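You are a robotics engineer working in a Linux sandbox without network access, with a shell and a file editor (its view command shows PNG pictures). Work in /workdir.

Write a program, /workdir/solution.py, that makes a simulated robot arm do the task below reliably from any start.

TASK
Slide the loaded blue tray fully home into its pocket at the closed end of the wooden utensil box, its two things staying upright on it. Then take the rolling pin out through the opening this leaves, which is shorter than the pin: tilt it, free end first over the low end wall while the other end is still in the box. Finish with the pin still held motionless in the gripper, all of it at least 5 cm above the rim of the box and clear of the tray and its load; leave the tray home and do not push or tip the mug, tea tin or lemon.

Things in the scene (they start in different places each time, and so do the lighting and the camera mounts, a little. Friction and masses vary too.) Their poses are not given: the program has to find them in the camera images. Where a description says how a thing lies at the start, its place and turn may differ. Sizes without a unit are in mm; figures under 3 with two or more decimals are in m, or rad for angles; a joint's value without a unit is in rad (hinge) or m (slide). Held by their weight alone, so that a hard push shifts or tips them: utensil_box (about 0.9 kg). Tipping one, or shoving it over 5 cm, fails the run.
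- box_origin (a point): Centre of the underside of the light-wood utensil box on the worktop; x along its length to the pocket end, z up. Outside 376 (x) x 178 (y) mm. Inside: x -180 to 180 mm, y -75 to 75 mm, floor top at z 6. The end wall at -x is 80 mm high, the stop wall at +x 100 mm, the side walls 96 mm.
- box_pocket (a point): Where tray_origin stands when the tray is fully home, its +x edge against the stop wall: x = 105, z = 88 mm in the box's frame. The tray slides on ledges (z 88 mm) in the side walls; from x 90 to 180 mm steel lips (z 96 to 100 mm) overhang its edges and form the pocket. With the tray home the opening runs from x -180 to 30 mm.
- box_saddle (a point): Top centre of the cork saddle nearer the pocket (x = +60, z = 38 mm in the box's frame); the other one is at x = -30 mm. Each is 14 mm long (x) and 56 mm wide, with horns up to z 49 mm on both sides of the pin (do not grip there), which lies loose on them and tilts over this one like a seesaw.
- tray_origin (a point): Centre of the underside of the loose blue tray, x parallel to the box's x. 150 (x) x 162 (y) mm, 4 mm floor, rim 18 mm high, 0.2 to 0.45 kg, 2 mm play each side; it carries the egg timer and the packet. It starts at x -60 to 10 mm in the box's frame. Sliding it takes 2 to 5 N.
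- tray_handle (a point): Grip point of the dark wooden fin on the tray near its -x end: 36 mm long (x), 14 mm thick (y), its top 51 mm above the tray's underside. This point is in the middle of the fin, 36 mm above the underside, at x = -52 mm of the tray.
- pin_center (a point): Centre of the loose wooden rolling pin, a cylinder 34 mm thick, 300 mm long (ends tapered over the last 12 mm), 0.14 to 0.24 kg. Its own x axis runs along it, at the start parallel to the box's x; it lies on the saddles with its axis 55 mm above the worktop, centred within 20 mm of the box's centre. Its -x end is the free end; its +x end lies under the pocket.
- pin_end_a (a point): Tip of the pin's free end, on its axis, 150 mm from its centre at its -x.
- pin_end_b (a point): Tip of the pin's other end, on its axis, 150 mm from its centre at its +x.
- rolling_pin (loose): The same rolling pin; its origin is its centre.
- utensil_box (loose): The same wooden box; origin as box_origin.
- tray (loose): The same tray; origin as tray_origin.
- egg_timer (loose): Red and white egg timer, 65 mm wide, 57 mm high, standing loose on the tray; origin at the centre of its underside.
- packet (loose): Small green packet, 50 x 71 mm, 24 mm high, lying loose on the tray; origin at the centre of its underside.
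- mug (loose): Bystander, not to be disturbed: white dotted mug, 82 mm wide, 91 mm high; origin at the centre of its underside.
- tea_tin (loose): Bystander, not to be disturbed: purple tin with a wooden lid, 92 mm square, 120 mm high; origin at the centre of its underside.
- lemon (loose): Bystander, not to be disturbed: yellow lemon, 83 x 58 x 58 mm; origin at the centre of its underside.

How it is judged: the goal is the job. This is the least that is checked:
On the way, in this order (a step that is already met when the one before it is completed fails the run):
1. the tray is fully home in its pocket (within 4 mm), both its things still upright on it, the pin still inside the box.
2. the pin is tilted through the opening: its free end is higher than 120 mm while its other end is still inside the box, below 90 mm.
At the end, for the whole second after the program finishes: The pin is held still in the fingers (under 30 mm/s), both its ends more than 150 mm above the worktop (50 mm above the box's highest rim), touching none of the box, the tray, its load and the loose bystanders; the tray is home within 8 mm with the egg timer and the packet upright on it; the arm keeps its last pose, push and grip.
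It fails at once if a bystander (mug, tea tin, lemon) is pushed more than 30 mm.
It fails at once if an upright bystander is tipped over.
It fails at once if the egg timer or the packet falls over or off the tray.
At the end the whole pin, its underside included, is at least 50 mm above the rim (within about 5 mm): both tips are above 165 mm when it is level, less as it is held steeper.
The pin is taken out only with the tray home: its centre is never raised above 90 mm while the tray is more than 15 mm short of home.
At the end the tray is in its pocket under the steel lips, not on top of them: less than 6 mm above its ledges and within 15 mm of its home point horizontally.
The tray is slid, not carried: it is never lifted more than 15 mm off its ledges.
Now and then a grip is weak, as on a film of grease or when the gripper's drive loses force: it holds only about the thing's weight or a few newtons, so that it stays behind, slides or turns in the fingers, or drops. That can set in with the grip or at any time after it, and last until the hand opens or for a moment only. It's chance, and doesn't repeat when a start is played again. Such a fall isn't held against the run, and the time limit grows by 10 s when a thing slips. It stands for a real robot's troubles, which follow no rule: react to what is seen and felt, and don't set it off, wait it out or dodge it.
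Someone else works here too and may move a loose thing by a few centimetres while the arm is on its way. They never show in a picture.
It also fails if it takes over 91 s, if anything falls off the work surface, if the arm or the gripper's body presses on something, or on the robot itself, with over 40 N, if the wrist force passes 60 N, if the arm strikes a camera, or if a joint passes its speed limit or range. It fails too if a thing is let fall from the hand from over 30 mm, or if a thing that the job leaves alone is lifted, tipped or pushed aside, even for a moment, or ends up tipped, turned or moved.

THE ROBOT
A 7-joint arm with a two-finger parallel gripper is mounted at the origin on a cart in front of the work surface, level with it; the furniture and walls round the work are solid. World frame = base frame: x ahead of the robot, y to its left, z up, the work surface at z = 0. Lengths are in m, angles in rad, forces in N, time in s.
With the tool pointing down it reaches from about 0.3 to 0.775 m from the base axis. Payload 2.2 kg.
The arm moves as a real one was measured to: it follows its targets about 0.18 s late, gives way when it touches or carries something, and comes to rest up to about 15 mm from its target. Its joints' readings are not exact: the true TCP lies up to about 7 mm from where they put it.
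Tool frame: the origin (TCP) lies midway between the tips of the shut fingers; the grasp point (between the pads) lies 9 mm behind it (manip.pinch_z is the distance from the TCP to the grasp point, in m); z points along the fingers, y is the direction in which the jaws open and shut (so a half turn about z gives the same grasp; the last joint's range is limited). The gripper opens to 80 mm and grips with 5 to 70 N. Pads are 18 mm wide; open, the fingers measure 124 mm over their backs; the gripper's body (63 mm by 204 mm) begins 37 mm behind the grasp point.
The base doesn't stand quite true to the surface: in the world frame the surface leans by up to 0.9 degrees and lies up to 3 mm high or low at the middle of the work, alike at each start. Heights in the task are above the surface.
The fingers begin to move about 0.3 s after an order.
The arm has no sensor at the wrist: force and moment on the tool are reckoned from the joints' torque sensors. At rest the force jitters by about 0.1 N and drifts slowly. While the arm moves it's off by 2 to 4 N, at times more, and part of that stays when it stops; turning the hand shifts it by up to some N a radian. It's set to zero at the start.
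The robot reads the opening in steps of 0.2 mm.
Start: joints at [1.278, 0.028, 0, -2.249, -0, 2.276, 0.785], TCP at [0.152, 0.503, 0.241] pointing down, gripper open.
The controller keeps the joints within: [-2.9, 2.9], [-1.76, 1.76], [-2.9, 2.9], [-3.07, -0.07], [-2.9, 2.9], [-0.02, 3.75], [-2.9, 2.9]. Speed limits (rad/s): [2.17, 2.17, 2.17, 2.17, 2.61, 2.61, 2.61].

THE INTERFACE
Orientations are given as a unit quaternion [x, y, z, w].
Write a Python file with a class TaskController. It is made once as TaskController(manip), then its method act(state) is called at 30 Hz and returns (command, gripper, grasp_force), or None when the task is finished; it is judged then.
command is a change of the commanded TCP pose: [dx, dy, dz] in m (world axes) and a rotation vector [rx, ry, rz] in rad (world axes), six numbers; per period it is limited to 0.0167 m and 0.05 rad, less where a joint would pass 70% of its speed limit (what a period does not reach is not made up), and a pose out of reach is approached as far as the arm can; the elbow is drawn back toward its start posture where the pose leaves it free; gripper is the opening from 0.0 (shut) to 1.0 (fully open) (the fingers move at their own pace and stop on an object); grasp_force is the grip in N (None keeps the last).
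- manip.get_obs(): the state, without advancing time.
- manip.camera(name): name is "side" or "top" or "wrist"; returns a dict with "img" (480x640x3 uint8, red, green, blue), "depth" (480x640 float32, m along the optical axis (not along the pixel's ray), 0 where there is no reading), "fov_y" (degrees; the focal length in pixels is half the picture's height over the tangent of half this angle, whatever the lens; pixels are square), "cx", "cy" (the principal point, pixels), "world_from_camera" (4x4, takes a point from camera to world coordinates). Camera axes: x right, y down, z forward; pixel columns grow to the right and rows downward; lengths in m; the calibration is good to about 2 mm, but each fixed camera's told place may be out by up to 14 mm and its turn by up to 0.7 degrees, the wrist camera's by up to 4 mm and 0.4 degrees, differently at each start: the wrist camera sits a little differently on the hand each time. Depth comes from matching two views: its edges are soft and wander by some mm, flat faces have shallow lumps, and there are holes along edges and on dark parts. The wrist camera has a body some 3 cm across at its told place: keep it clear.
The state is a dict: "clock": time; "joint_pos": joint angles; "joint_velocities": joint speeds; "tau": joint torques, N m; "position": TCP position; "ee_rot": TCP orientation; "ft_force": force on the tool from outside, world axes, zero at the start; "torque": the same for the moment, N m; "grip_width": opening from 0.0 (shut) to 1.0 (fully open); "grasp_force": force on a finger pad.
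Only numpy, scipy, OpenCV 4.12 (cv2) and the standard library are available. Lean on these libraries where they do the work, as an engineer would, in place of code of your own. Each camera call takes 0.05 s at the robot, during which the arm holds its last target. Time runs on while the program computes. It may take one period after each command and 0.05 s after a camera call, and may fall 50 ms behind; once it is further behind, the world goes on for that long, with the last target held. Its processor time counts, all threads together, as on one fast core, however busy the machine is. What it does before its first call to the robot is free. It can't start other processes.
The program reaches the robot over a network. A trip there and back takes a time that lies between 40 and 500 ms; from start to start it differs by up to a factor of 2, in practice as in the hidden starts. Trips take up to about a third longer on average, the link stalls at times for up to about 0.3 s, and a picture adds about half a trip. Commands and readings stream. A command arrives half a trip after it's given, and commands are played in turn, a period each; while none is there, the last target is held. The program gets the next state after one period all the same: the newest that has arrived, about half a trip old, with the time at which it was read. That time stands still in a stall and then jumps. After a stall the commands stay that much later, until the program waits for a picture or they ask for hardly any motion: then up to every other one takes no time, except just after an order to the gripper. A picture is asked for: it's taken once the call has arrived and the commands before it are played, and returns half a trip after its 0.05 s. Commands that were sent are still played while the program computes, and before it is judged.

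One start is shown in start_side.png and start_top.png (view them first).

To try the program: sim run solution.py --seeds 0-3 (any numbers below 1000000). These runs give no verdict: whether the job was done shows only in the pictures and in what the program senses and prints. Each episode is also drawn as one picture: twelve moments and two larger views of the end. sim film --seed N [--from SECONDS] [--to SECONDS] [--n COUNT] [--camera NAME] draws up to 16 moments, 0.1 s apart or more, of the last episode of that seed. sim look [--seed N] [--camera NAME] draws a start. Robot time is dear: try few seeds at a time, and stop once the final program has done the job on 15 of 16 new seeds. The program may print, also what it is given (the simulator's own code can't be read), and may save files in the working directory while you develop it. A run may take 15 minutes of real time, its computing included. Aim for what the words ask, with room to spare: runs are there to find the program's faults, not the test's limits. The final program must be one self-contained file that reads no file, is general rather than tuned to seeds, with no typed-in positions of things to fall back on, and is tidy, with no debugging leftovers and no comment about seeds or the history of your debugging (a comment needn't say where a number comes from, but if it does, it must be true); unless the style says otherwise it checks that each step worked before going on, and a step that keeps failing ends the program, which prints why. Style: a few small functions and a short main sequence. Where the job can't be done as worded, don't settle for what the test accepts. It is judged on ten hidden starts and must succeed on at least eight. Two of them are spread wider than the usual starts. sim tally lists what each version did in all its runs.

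View /workdir/start_side.png

View /workdir/start_top.png

```bash
cd /workdir; ls -la; sim --help; sim run --help; sim look --help; sim film --help; nproc; python3 -V
```

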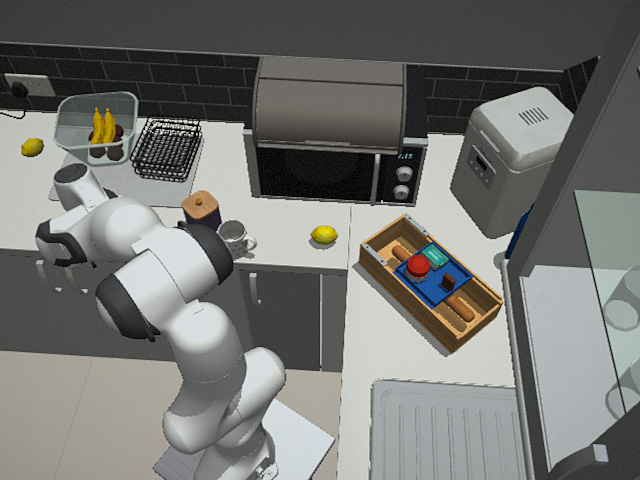

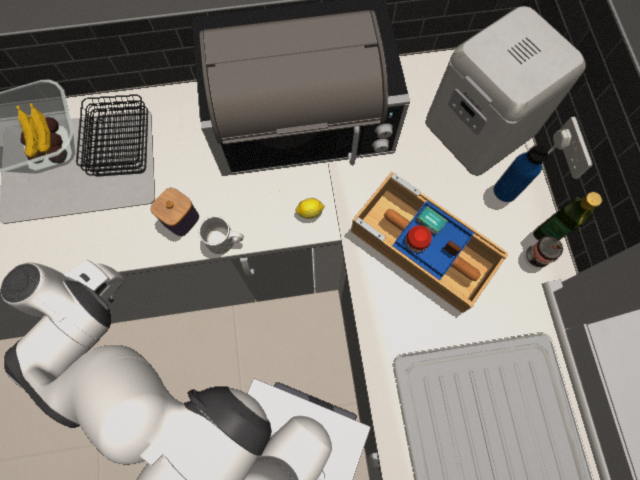

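```text
total 1016
drwxr-xr-x  3 agent agent   4096 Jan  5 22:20 .
drwxr-xr-x 23 root  root    4096 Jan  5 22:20 ..
drwxr-xr-x  2 agent agent   4096 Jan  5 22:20 pics
-rw-r--r--  1 agent agent 537982 Jan  1  1970 start_side.png
-rw-r--r--  1 agent agent 486958 Jan  1  1970 start_top.png
usage: sim [-h] {run,look,film,tally} ...

positional arguments:
  {run,look,film,tally}

options:
  -h, --help            show this help message and exit
usage: sim run [-h] [--seeds SEEDS] [--film] program

positional arguments:
  program

options:
  -h, --help     show this help message and exit
  --seeds SEEDS
  --film
usage: sim look [-h] [--seed SEED] [--camera CAMERA]

options:
  -h, --help       show this help message and exit
  --seed SEED
  --camera CAMERA
usage: sim film [-h] [--seed SEED] [--from START] [--to STOP] [--n N]
                [--camera CAMERA]

options:
  -h, --help       show this help message and exit
  --seed SEED
  --from START
  --to STOP
  --n N
  --camera CAMERA
4
Python 3.13.15
```

```bash
cd /workdir; for s in 1 2 3 4 5 6; do sim look --seed $s --camera top; done; sim look --seed 1 --camera wrist; ls pics; python3 -c "import matplotlib; print(1)"; pip list 2>/dev/null
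cat > grab.py <<'E'
import numpy as np, pickle, time, os
class TaskController:
    def __init__(s, m):
        s.m=m
    def act(s, st):
        print(st, s.m.pinch_z, [a for a in dir(s.m) if not a.startswith('_')])
        d={n:s.m.camera(n) for n in ('top','side','wrist')}
        d['st']=st
        os.makedirs('/workdir/data',exist_ok=True)
        pickle.dump(d,open('/workdir/data/start_%d.pkl'%(int(d['top']['img'].sum())%100000),'wb'))
        for n in ('top','side','wrist'):
            print(n,{k:v for k,v in d[n].items() if k not in('img','depth')})
        print(s.m.get_obs()['clock'])
        return None
E
sim run grab.py --seeds 0
```

```text
picture: /workdir/pics/look_1.png
picture: /workdir/pics/look_2.png
picture: /workdir/pics/look_3.png
picture: /workdir/pics/look_4.png
picture: /workdir/pics/look_5.png
picture: /workdir/pics/look_6.png
picture: /workdir/pics/look_7.png
look_1.png
look_2.png
look_3.png
look_4.png
look_5.png
look_6.png
look_7.png
seed 0: ran (2.8 s)
  peaks (forces smoothed over 0.04 s; joint_speed as a share of its limit): {'wrist_N': 0.04, 'joint_speed': 0.0}
  printed:
    {'clock': 0.0, 'joint_pos': array([ 1.27789502e+00,  2.66520272e-02,  1.09429159e-04, -2.24793917e+00,
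           -2.59130872e-07,  2.27616352e+00,  7.85409257e-01]), 'joint_velocities': array([-0.00183164, -0.00010627, -0.00131499,  0.00071457,  0.00139316,
            0.0027436 ,  0.00012878]), 'tau': array([ -0.21202446, -29.01494564,  -0.15029136,  20.63991489,
             0.47494796,   2.2038959 ,   0.22078262]), 'position': array([0.15163886, 0.50302259, 0.24203286]), 'ee_rot': array([ 8.02694593e-01,  5.96389783e-01,  6.30232312e-04, -4.69958373e-04]), 'ft_force': array([0., 0., 0.]), 'torque': array([-0.00156379, -0.00101152, -0.00235219]), 'grasp_force': 0.0, 'grip_width': 1.0002484472049689} 0.0088 ['MotionError', 'camera', 'get_obs', 'pinch_z']
    top {'fov_y': 51.134467777039724, 'cx': 321.6407537716064, 'cy': 228.68523976995323, 'world_from_camera': array([[ 0.32918686, -0.88658727,  0.32496004,  0.16853449],
           [-0.94423328, -0.30625742,  0.12095413, -0.02944572],
           [-0.00771497, -0.34665459, -0.93796113,  1.33233259],
           [ 0.        ,  0.        ,  0.        ,  1.        ]])}
    side {'fov_y': 43.66224213489728, 'cx': 329.88239538213367, 'cy': 245.7833644140256, 'world_from_camera': array([[ 0.49124613, -0.71579841,  0.49629615, -0.25701692],
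           [-0.87054851, -0.38472232,  0.3068127 , -0.39830879],
           [-0.02867983, -0.58277043, -0.81213059,  1.42932935],
           [ 0.        ,  0.        ,  0.        ,  1.        ]])}
    wrist {'fov_y': 61.459195523321064, 'cx': 324.29925201861744, 'cy': 236.71459369305245, 'world_from_camera': array([[ 9.57477790e-01, -2.66816016e-01, -1.09751969e-01,
             1.51595328e-01],
           [-2.88506811e-01, -8.85070777e-01, -3.65258183e-01,
             5.91144610e-01],
           [ 3.18472732e-04,  3.81390789e-01, -9.24413849e-01,
             3.34323642e-01],
           [ 0.00000000e+00,  0.00000000e+00,  0.00000000e+00,
             1.00000000e+00]])}
    1.325
1 run
Traceback (most recent call last):
  File "<string>", line 1, in <module>
    import matplotlib; print(1)
    ^^^^^^^^^^^^^^^^^
ModuleNotFoundError: No module named 'matplotlib'
```

```bash
cd /workdir; ls data pics; python3 -c "
import cv2,numpy as np
I=[cv2.imread(f'pics/look_{i}.png') for i in range(1,7)]
print(I[0].shape)
cv2.imwrite('m.png',np.vstack([np.hstack(I[:3]),np.hstack(I[3:])]))"
```

View /workdir/m.png

View /workdir/pics/look_7.png

```text
data:
start_77305.pkl

pics:
look_1.png
look_2.png
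look_3.png
look_4.png
look_5.png
look_6.png
look_7.png
(480, 640, 3)
```

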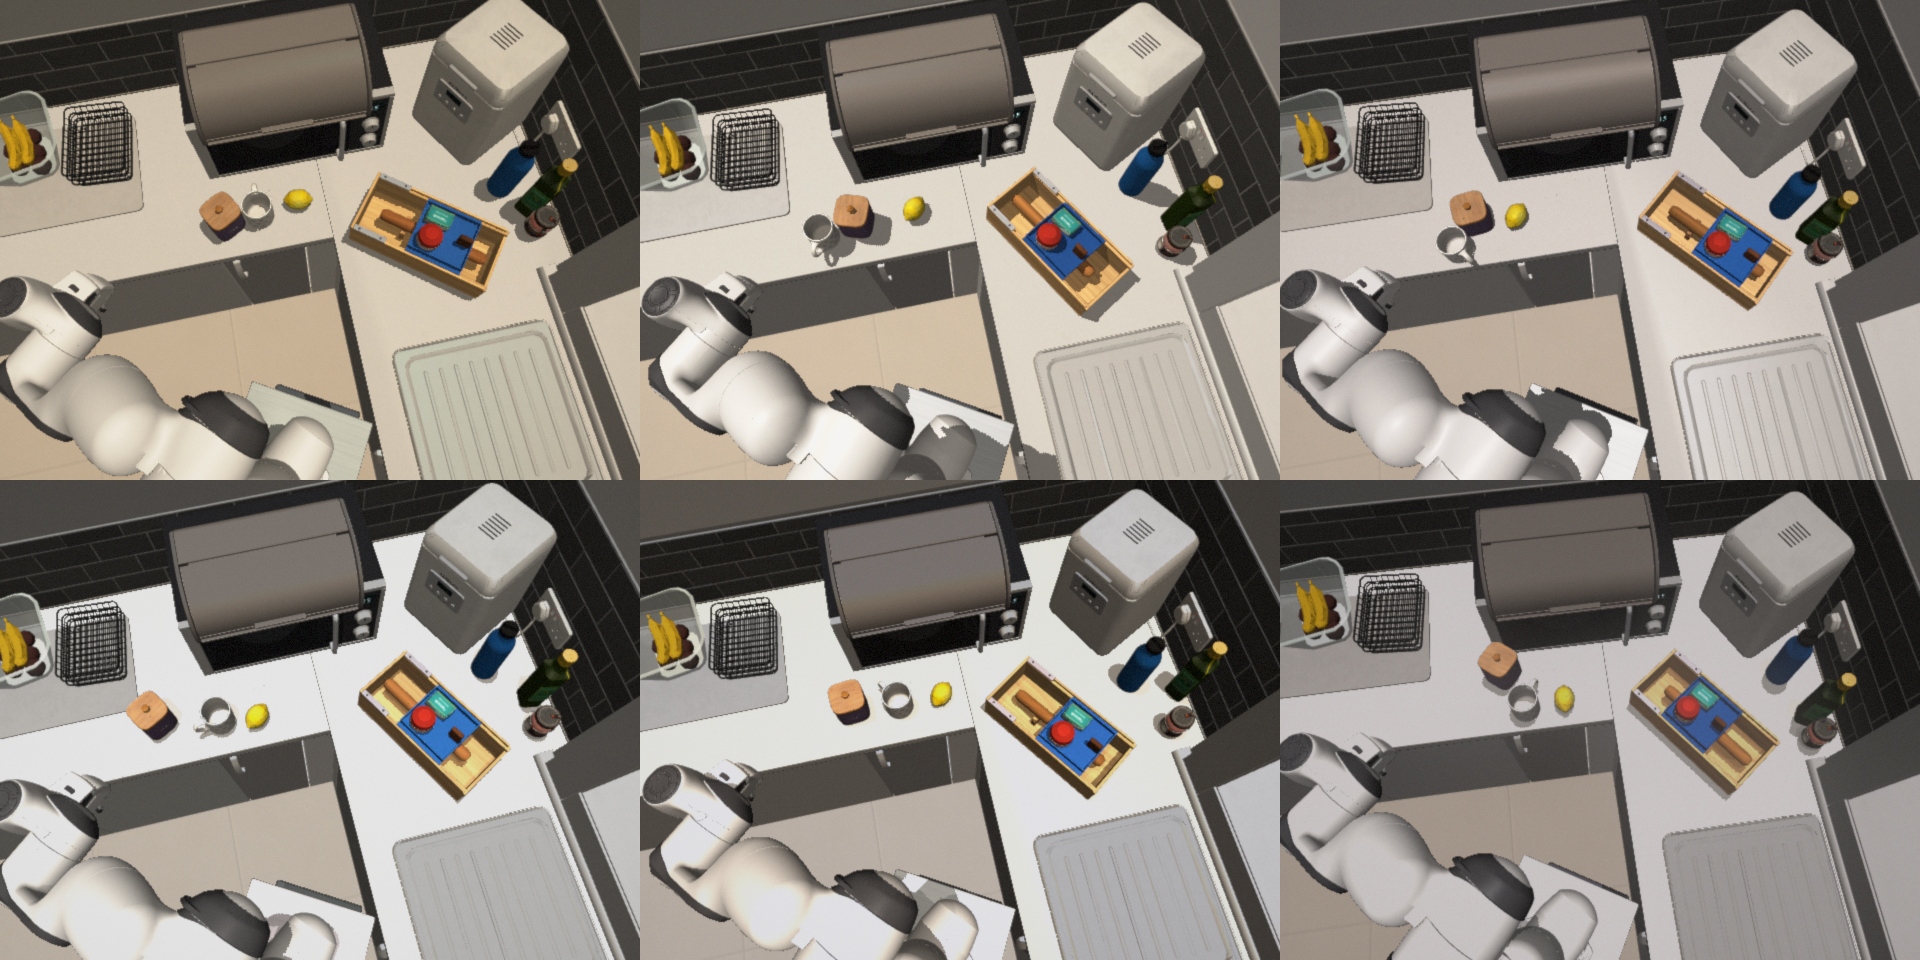

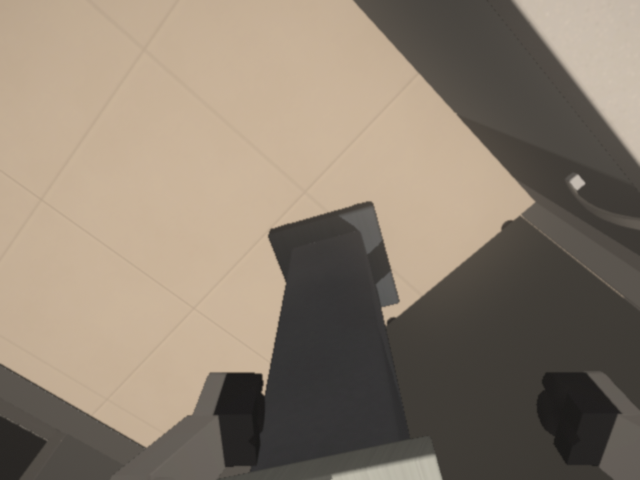

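```bash
cd /workdir; cat > viz.py <<'E'
import pickle,numpy as np,cv2,sys
from scipy.spatial.transform import Rotation as R
def cloud(c):
    d=c['depth'];f=240/np.tan(np.radians(c['fov_y'])/2)
    v,u=np.mgrid[:480,:640]
    P=np.stack([(u-c['cx'])/f*d,(v-c['cy'])/f*d,d],-1)
    T=c['world_from_camera'];return P@T[:3,:3].T+T[:3,3]
def ortho(P,C,x0,x1,y0,y1,res,z0,z1,r=1):
    W=int((x1-x0)/res);H=int((y1-y0)/res)
    o=np.argsort(P[:,2]);P=P[o];C=C[o]
    u=((P[:,0]-x0)/res).astype(int);v=((y1-P[:,1])/res).astype(int)
    k=(u>=0)&(u<W-r)&(v>=0)&(v<H-r)
    im=np.zeros((H,W,3),np.uint8);h=np.zeros((H,W),np.uint8)
    for a in range(r,-1,-1):
      for b in range(r,-1,-1):
        im[v[k]+a,u[k]+b]=C[k][:,::-1];h[v[k]+a,u[k]+b]=np.clip((P[k,2]-z0)/(z1-z0)*255,1,255)
    return im,cv2.applyColorMap(h,cv2.COLORMAP_TURBO)
if __name__=='__main__':
    d=pickle.load(open(sys.argv[1],'rb'));rows=[]
    for n in('top','side'):
        P=cloud(d[n]);k=d[n]['depth']>0
        rows.append(np.hstack(ortho(P[k],d[n]['img'][k],-.3,1.1,-.9,.5,.002,-.05,.6)))
    cv2.imwrite('m.png',np.vstack(rows))
    st=d['st'];Rm=R.from_quat(st['ee_rot']).as_matrix();T=d['wrist']['world_from_camera']
    print(Rm,Rm.T@T[:3,:3],Rm.T@(T[:3,3]-st['position']),sep='\n')
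E
python3 viz.py data/start_77305.pkl
```

View /workdir/m.png

```text
[[ 2.88637660e-01  9.57438300e-01  4.51211394e-04]
 [ 9.57437115e-01 -2.88638012e-01  1.50619431e-03]
 [ 1.57232488e-03 -2.73786633e-06 -9.99998764e-01]]
[[ 1.37521127e-04 -9.23813091e-01 -3.82843772e-01]
 [ 9.99999939e-01  4.15296238e-06  3.49188278e-04]
 [-3.20994767e-04 -3.82843796e-01  9.23813036e-01]]
[ 0.08450384 -0.0254773  -0.09215796]
```

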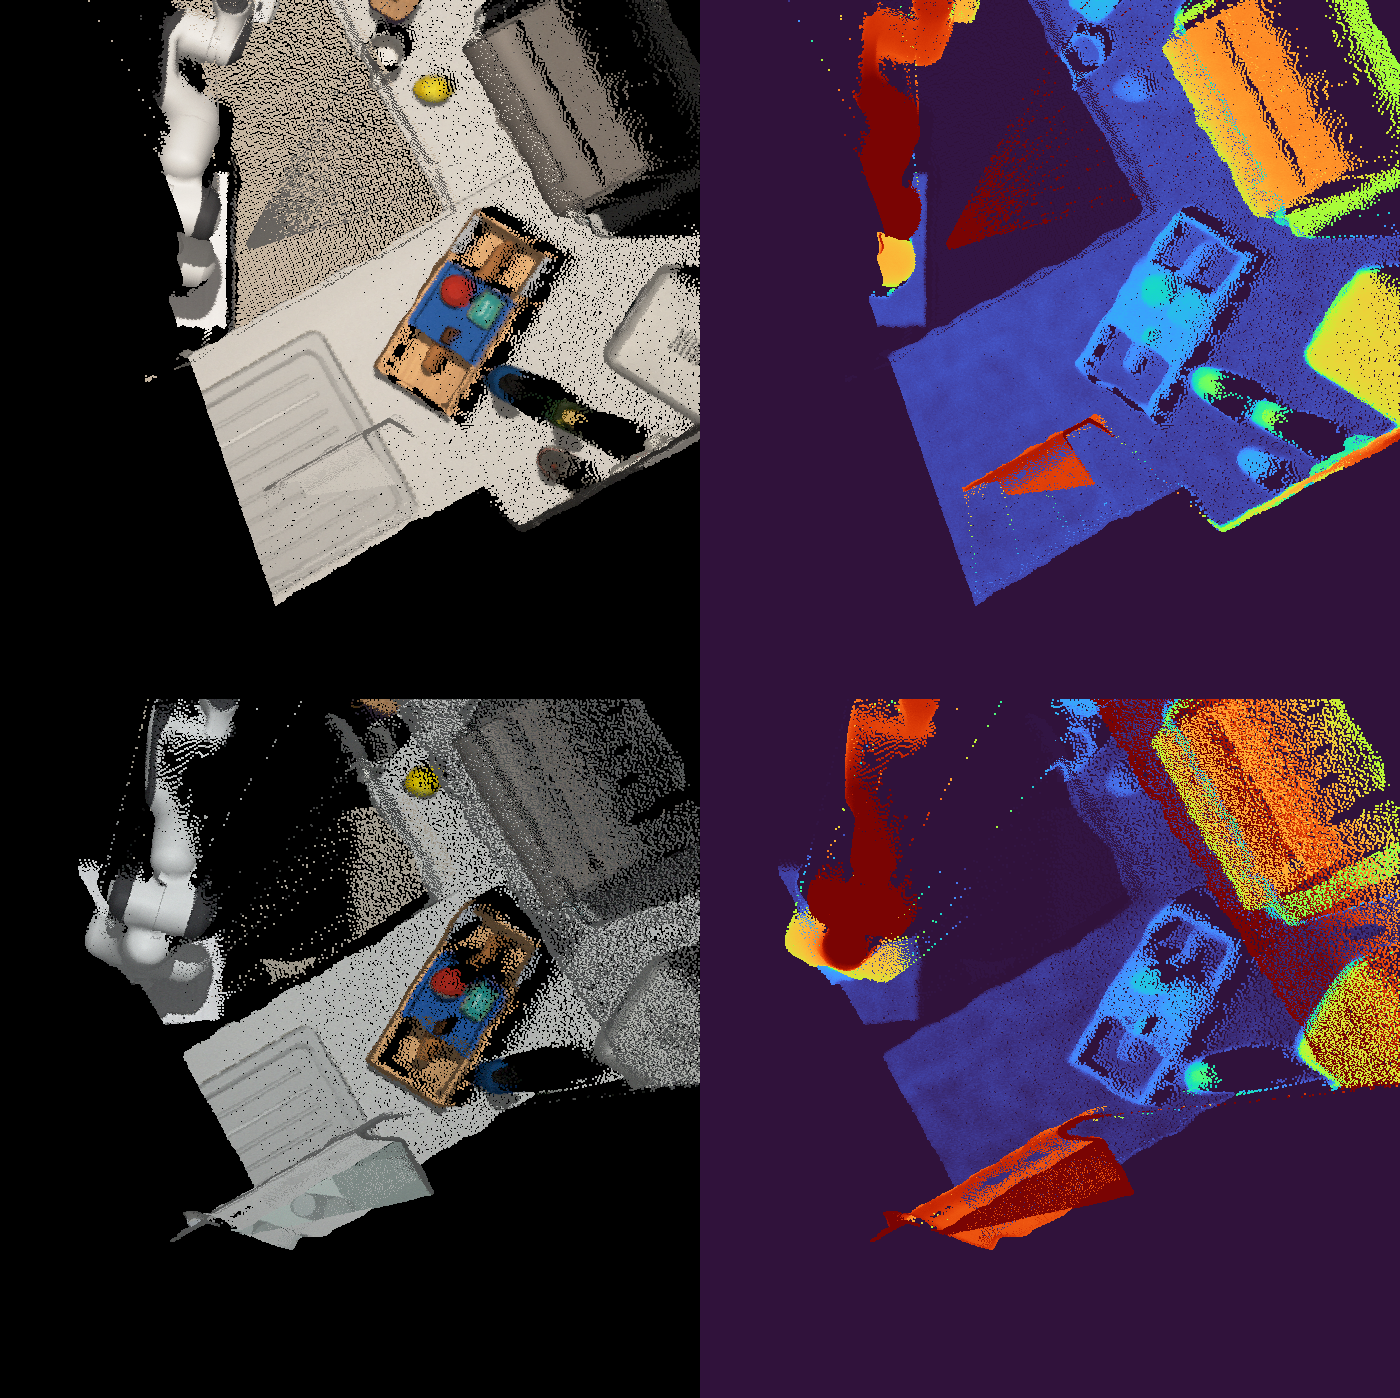

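```bash
cd /workdir; cat > a.py <<'E'
from viz import *
d=pickle.load(open('data/start_77305.pkl','rb'))
for n in('top','side'):
    P=cloud(d[n])[d[n]['depth']>0]
    k=(P[:,1]<-.25)&(P[:,0]<.6)&(P[:,0]>.1)&(P[:,2]>.3)
    Q=P[k];print(n,np.histogram(Q[:,2],np.arange(.3,1,.02))[0])
    for z in np.arange(.44,1,.04):
        q=Q[(Q[:,2]>z)&(Q[:,2]<z+.04)]
        if len(q)>30:
            a=np.radians(29);u=q[:,0]*np.cos(a)+q[:,1]*np.sin(a);v=-q[:,0]*np.sin(a)+q[:,1]*np.cos(a)
            print(round(z,2),len(q),np.percentile(u,99).round(3),np.percentile(v,[90,99]).round(3),q[q[:,1].argmax()].round(3))
    k=(P[:,0]>.5)&(P[:,1]>-.2)&(P[:,2]>.5);Q=P[k]
    if len(Q):print('far',np.percentile(Q[:,0]*np.cos(a)+Q[:,1]*np.sin(a),[1,10,50]),np.percentile(Q[:,2],[1,10,50]))
cv2.imwrite('m.png',np.hstack([d['top']['img'],d['side']['img']])[...,::-1])
E
python3 a.py; for s in $(seq 7 30); do sim look --seed $s --camera top >/dev/null; done;  python3 -c "
import cv2,numpy as np
I=[cv2.imread(f'pics/look_{i}.png')[110:360,300:620] for i in range(8,32)]
cv2.imwrite('m2.png',np.vstack([np.hstack(I[i:i+6]) for i in range(0,24,6)]))"
```

View /workdir/m.png

View /workdir/m2.png

```text
top [   3    4    4    6    5    7   50  125  824 2532 2752 1515 2353  343
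  368  362  399  426  470  495  266    1    0    0    0    0    0    0
    0    0    0    0    0    0]
0.44 949 0.275 [-0.523 -0.52 ] [ 0.491 -0.328  0.472]
0.48 5284 0.267 [-0.528 -0.523] [ 0.487 -0.329  0.484]
0.52 3868 0.26 [-0.527 -0.526] [ 0.481 -0.34   0.521]
0.56 711 0.272 [-0.527 -0.524] [ 0.477 -0.342  0.561]
0.6 761 0.271 [-0.528 -0.527] [ 0.476 -0.34   0.623]
0.64 896 0.273 [-0.527 -0.526] [ 0.482 -0.34   0.68 ]
0.68 761 0.269 [-0.527 -0.526] [ 0.476 -0.337  0.703]
far [0.50082156 0.54754079 0.70582902] [0.50485595 0.53230464 0.74414134]
side [   1    3    5    1    6   23   98  460 6655 6626 1968 2698  466  436
  364  332  328  330  387 8752 2505  950  980 1099 1016  940  806  756
  680  610  618 1240 1023  739]
0.44 7115 0.245 [-0.518 -0.511] [ 0.488 -0.319  0.444]
0.48 8594 0.254 [-0.518 -0.512] [ 0.467 -0.329  0.48 ]
0.52 3164 0.255 [-0.519 -0.514] [ 0.58  -0.325  0.521]
0.56 800 0.259 [-0.518 -0.516] [ 0.547 -0.329  0.56 ]
0.6 660 0.257 [-0.518 -0.516] [ 0.511 -0.333  0.602]
0.64 717 0.253 [-0.519 -0.518] [ 0.495 -0.332  0.679]
0.68 11257 0.256 [-0.579 -0.519] [ 0.502 -0.33   0.694]
0.72 1930 0.26 [-0.518 -0.516] [ 0.476 -0.333  0.726]
0.76 2115 0.261 [-0.52  -0.516] [ 0.5   -0.332  0.762]
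0.8 1746 0.259 [-0.522 -0.52 ] [ 0.596 -0.324  0.827]
0.84 1436 0.259 [-0.521 -0.52 ] [ 0.566 -0.327  0.853]
0.88 1228 0.276 [-0.521 -0.521] [ 0.589 -0.324  0.917]
0.92 2263 0.26 [-0.523 -0.521] [ 0.536 -0.33   0.95 ]
0.96 1439 0.265 [-0.523 -0.521] [ 0.522 -0.33   0.964]
1.0 954 0.246 [-0.523 -0.522] [ 0.474 -0.336  1.001]
far [0.67147299 0.69882165 0.79108663] [0.5026138  0.52697547 0.62822642]
```

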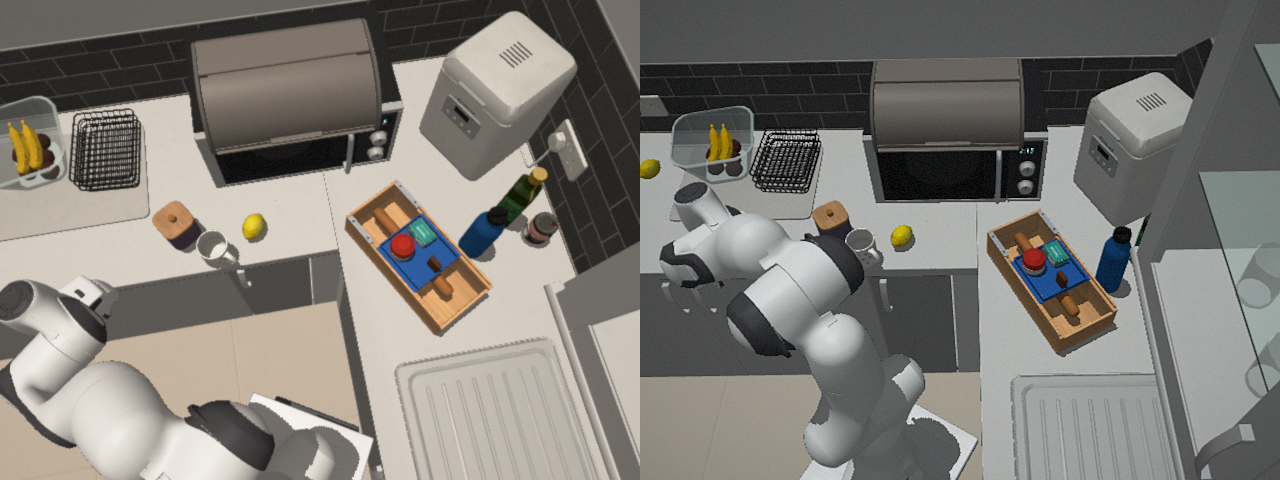

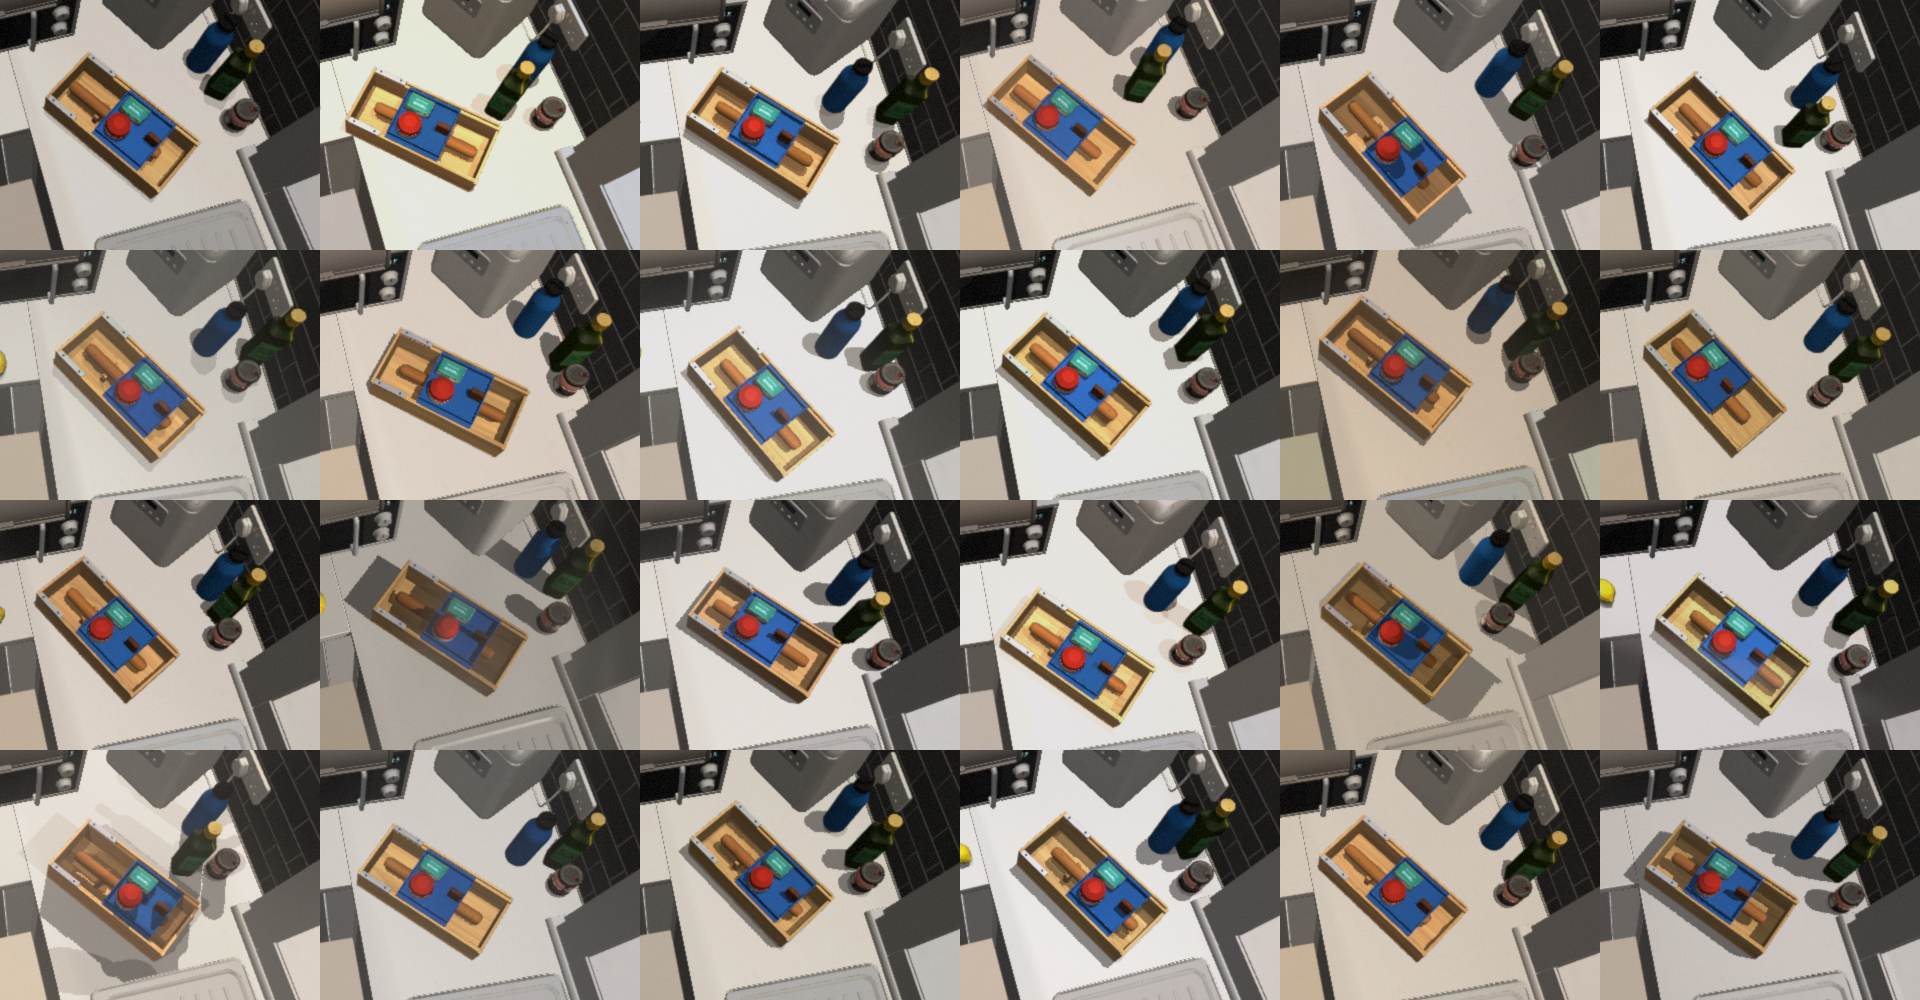

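```bash
cd /workdir; cat > ex1.py <<'E'
import numpy as np, pickle, cv2
from scipy.spatial.transform import Rotation as R
def down(yaw,tilt=0): return R.from_euler('z',yaw)*R.from_euler('y',np.pi+tilt)
class TaskController:
    def __init__(s, m):
        s.m=m;s.g=s.main();s.log=[];s.pics=[];s.w=1.
    def act(s, st):
        s.st=st
        return next(s.g,None)
    def go(s,p,r,T):
        p0,r0=s.p,s.r;rv=(r*r0.inv()).as_rotvec();n=int(T*30)
        for i in range(1,n+1):
            a=i/n;a=a*a*(3-2*a)
            pn=p0+(p-p0)*a;rn=R.from_rotvec(rv*a)*r0
            c=np.r_[pn-s.p,(rn*s.r.inv()).as_rotvec()];s.p,s.r=pn,rn
            s.log.append((s.st,pn,rn.as_quat()))
            yield c,s.w,30
    def pic(s):
        s.pics.append((s.m.camera('wrist'),s.m.get_obs()))
        print(s.st['clock'],(s.st['position']-s.p).round(4),(R.from_quat(s.st['ee_rot'])*s.r.inv()).as_rotvec().round(4),s.st['joint_pos'].round(2),s.st['ft_force'].round(1))
    def main(s):
        s.p=s.st['position'].copy();s.r=R.from_quat(s.st['ee_rot'])
        y=np.radians(58.6);B=R.from_euler('z',y);o=np.array([.63,-.12,0])
        yield from s.go(np.array([.45,.2,.3]),down(np.radians(156)),2.5)
        for b,t,T in(([0,0,.27],0,2.5),([-.03,.02,.27],0,1),([-.05,.0,.2],0,1)):
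            yield from s.go(o+B.apply(b),down(y,t),T)
            yield from s.go(s.p,s.r,1.5)
            s.pic()
        s.w=0.
        for ax in range(3):
            for k in (1,1,1,-1,-1,-1):
                yield from s.go(s.p+B.apply(np.eye(3)[ax])*.002*k,s.r,.1)
                yield from s.go(s.p,s.r,.8)
        s.pic()
        pickle.dump((s.log,s.pics),open('/workdir/data/ex1.pkl','wb'))
E
sim run ex1.py --seeds 0
cat >> viz.py <<'E'
def plot(rows,fn='p.png',W=1500,H=220):
    out=[]
    for name,t,Y in rows:
        Y=np.asarray(Y,float).reshape(len(t),-1);im=np.full((H,W,3),255,np.uint8);lo,hi=np.nanmin(Y),np.nanmax(Y)+1e-9
        X=60+(t-t[0])/(t[-1]-t[0])*(W-70);fy=lambda y:H-15-(y-lo)/(hi-lo)*(H-30)
        for g in np.linspace(lo,hi,6):
            cv2.line(im,(60,int(fy(g))),(W,int(fy(g))),(220,)*3);cv2.putText(im,'%.3g'%g,(0,int(fy(g))+4),0,.4,(0,0,0))
        for g in np.arange(np.ceil(t[0]),t[-1],1 if t[-1]-t[0]<45 else 2):
            x=int(np.interp(g,t,X));cv2.line(im,(x,0),(x,H),(220,)*3);cv2.putText(im,'%d'%g,(x,H-2),0,.4,(0,0,0))
        for j in range(Y.shape[1]):
            cv2.polylines(im,[np.c_[X,fy(Y[:,j])].astype(np.int32)],False,[(0,0,255),(0,160,0),(255,0,0),(150,150,255),(120,220,120),(255,180,130),(0,0,0)][j%7],1,cv2.LINE_AA)
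        cv2.putText(im,name,(70,12),0,.5,(0,0,0));out.append(im)
    cv2.imwrite(fn,np.vstack(out))
E
cat > a.py <<'E'
from viz import *
log,pics=pickle.load(open('data/ex1.pkl','rb'))
B=R.from_euler('z',58.6,degrees=True);o=np.array([.63,-.12,0]);rows=[]
for c,st in (pics[0],pics[2],pics[3]):
    k=c['depth']>0;P=B.inv().apply(cloud(c)[k]-o)
    rows.append(np.hstack([c['img'][...,::-1],*ortho(P,c['img'][k],-.24,.2401,-.18,.1801,.00075,-.01,.16,1)]))
cv2.imwrite('m.png',np.vstack(rows))
t=np.arange(len(log))/30;p=B.inv().apply(np.array([l[0]['position'] for l in log])-o)*1e3;c=B.inv().apply(np.array([l[1] for l in log])-o)*1e3
re=np.degrees(B.inv().apply((R.from_quat([l[0]['ee_rot'] for l in log])*R.from_quat([l[2] for l in log]).inv()).as_rotvec()))
k=t>10.5;j=t>4.8
plot([('err',t[j],np.clip(p-c,-20,20)[j]),('steps',t[k],np.c_[p[k]-p[k][0],c[k]-c[k][0]]),('rot',t[j],np.clip(re,-3,3)[j]),('F',t,B.inv().apply([l[0]['ft_force'] for l in log])),('T',t,B.inv().apply([l[0]['torque'] for l in log]))])
E
python3 a.py
```

View /workdir/m.png

View /workdir/p.png

```text
seed 0: ran (31.1 s)
  peaks (forces smoothed over 0.04 s; joint_speed as a share of its limit): {'wrist_N': 0.69, 'joint_speed': 0.22}
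  printed:
    6.3417 [-0.0041  0.0011 -0.0012] [ 0.     -0.0063  0.0129] [ 0.04  0.32 -0.25 -1.79  0.09  2.1   2.64] [ -4.9 -14.3  -2.2]
    9.3333 [ 0.007   0.0004 -0.0018] [ 0.0119  0.0098 -0.0037] [-0.08  0.27 -0.16 -1.85  0.06  2.1   2.65] [ -6.  -15.2  -0. ]
    12.4417 [0.0009 0.0028 0.0006] [ 0.0093  0.01   -0.0254] [-0.18  0.37 -0.08 -1.89  0.05  2.24  2.64] [ -5.5 -13.9  -1.3]
    29.1917 [0.0008 0.0022 0.0018] [ 0.0111  0.0056 -0.009 ] [-0.25  0.36 -0.02 -1.89  0.02  2.24  2.64] [ -6.7 -16.4  -2.3]
seed 0 drawn, picture: /workdir/pics/film_2_0.png
1 run
```

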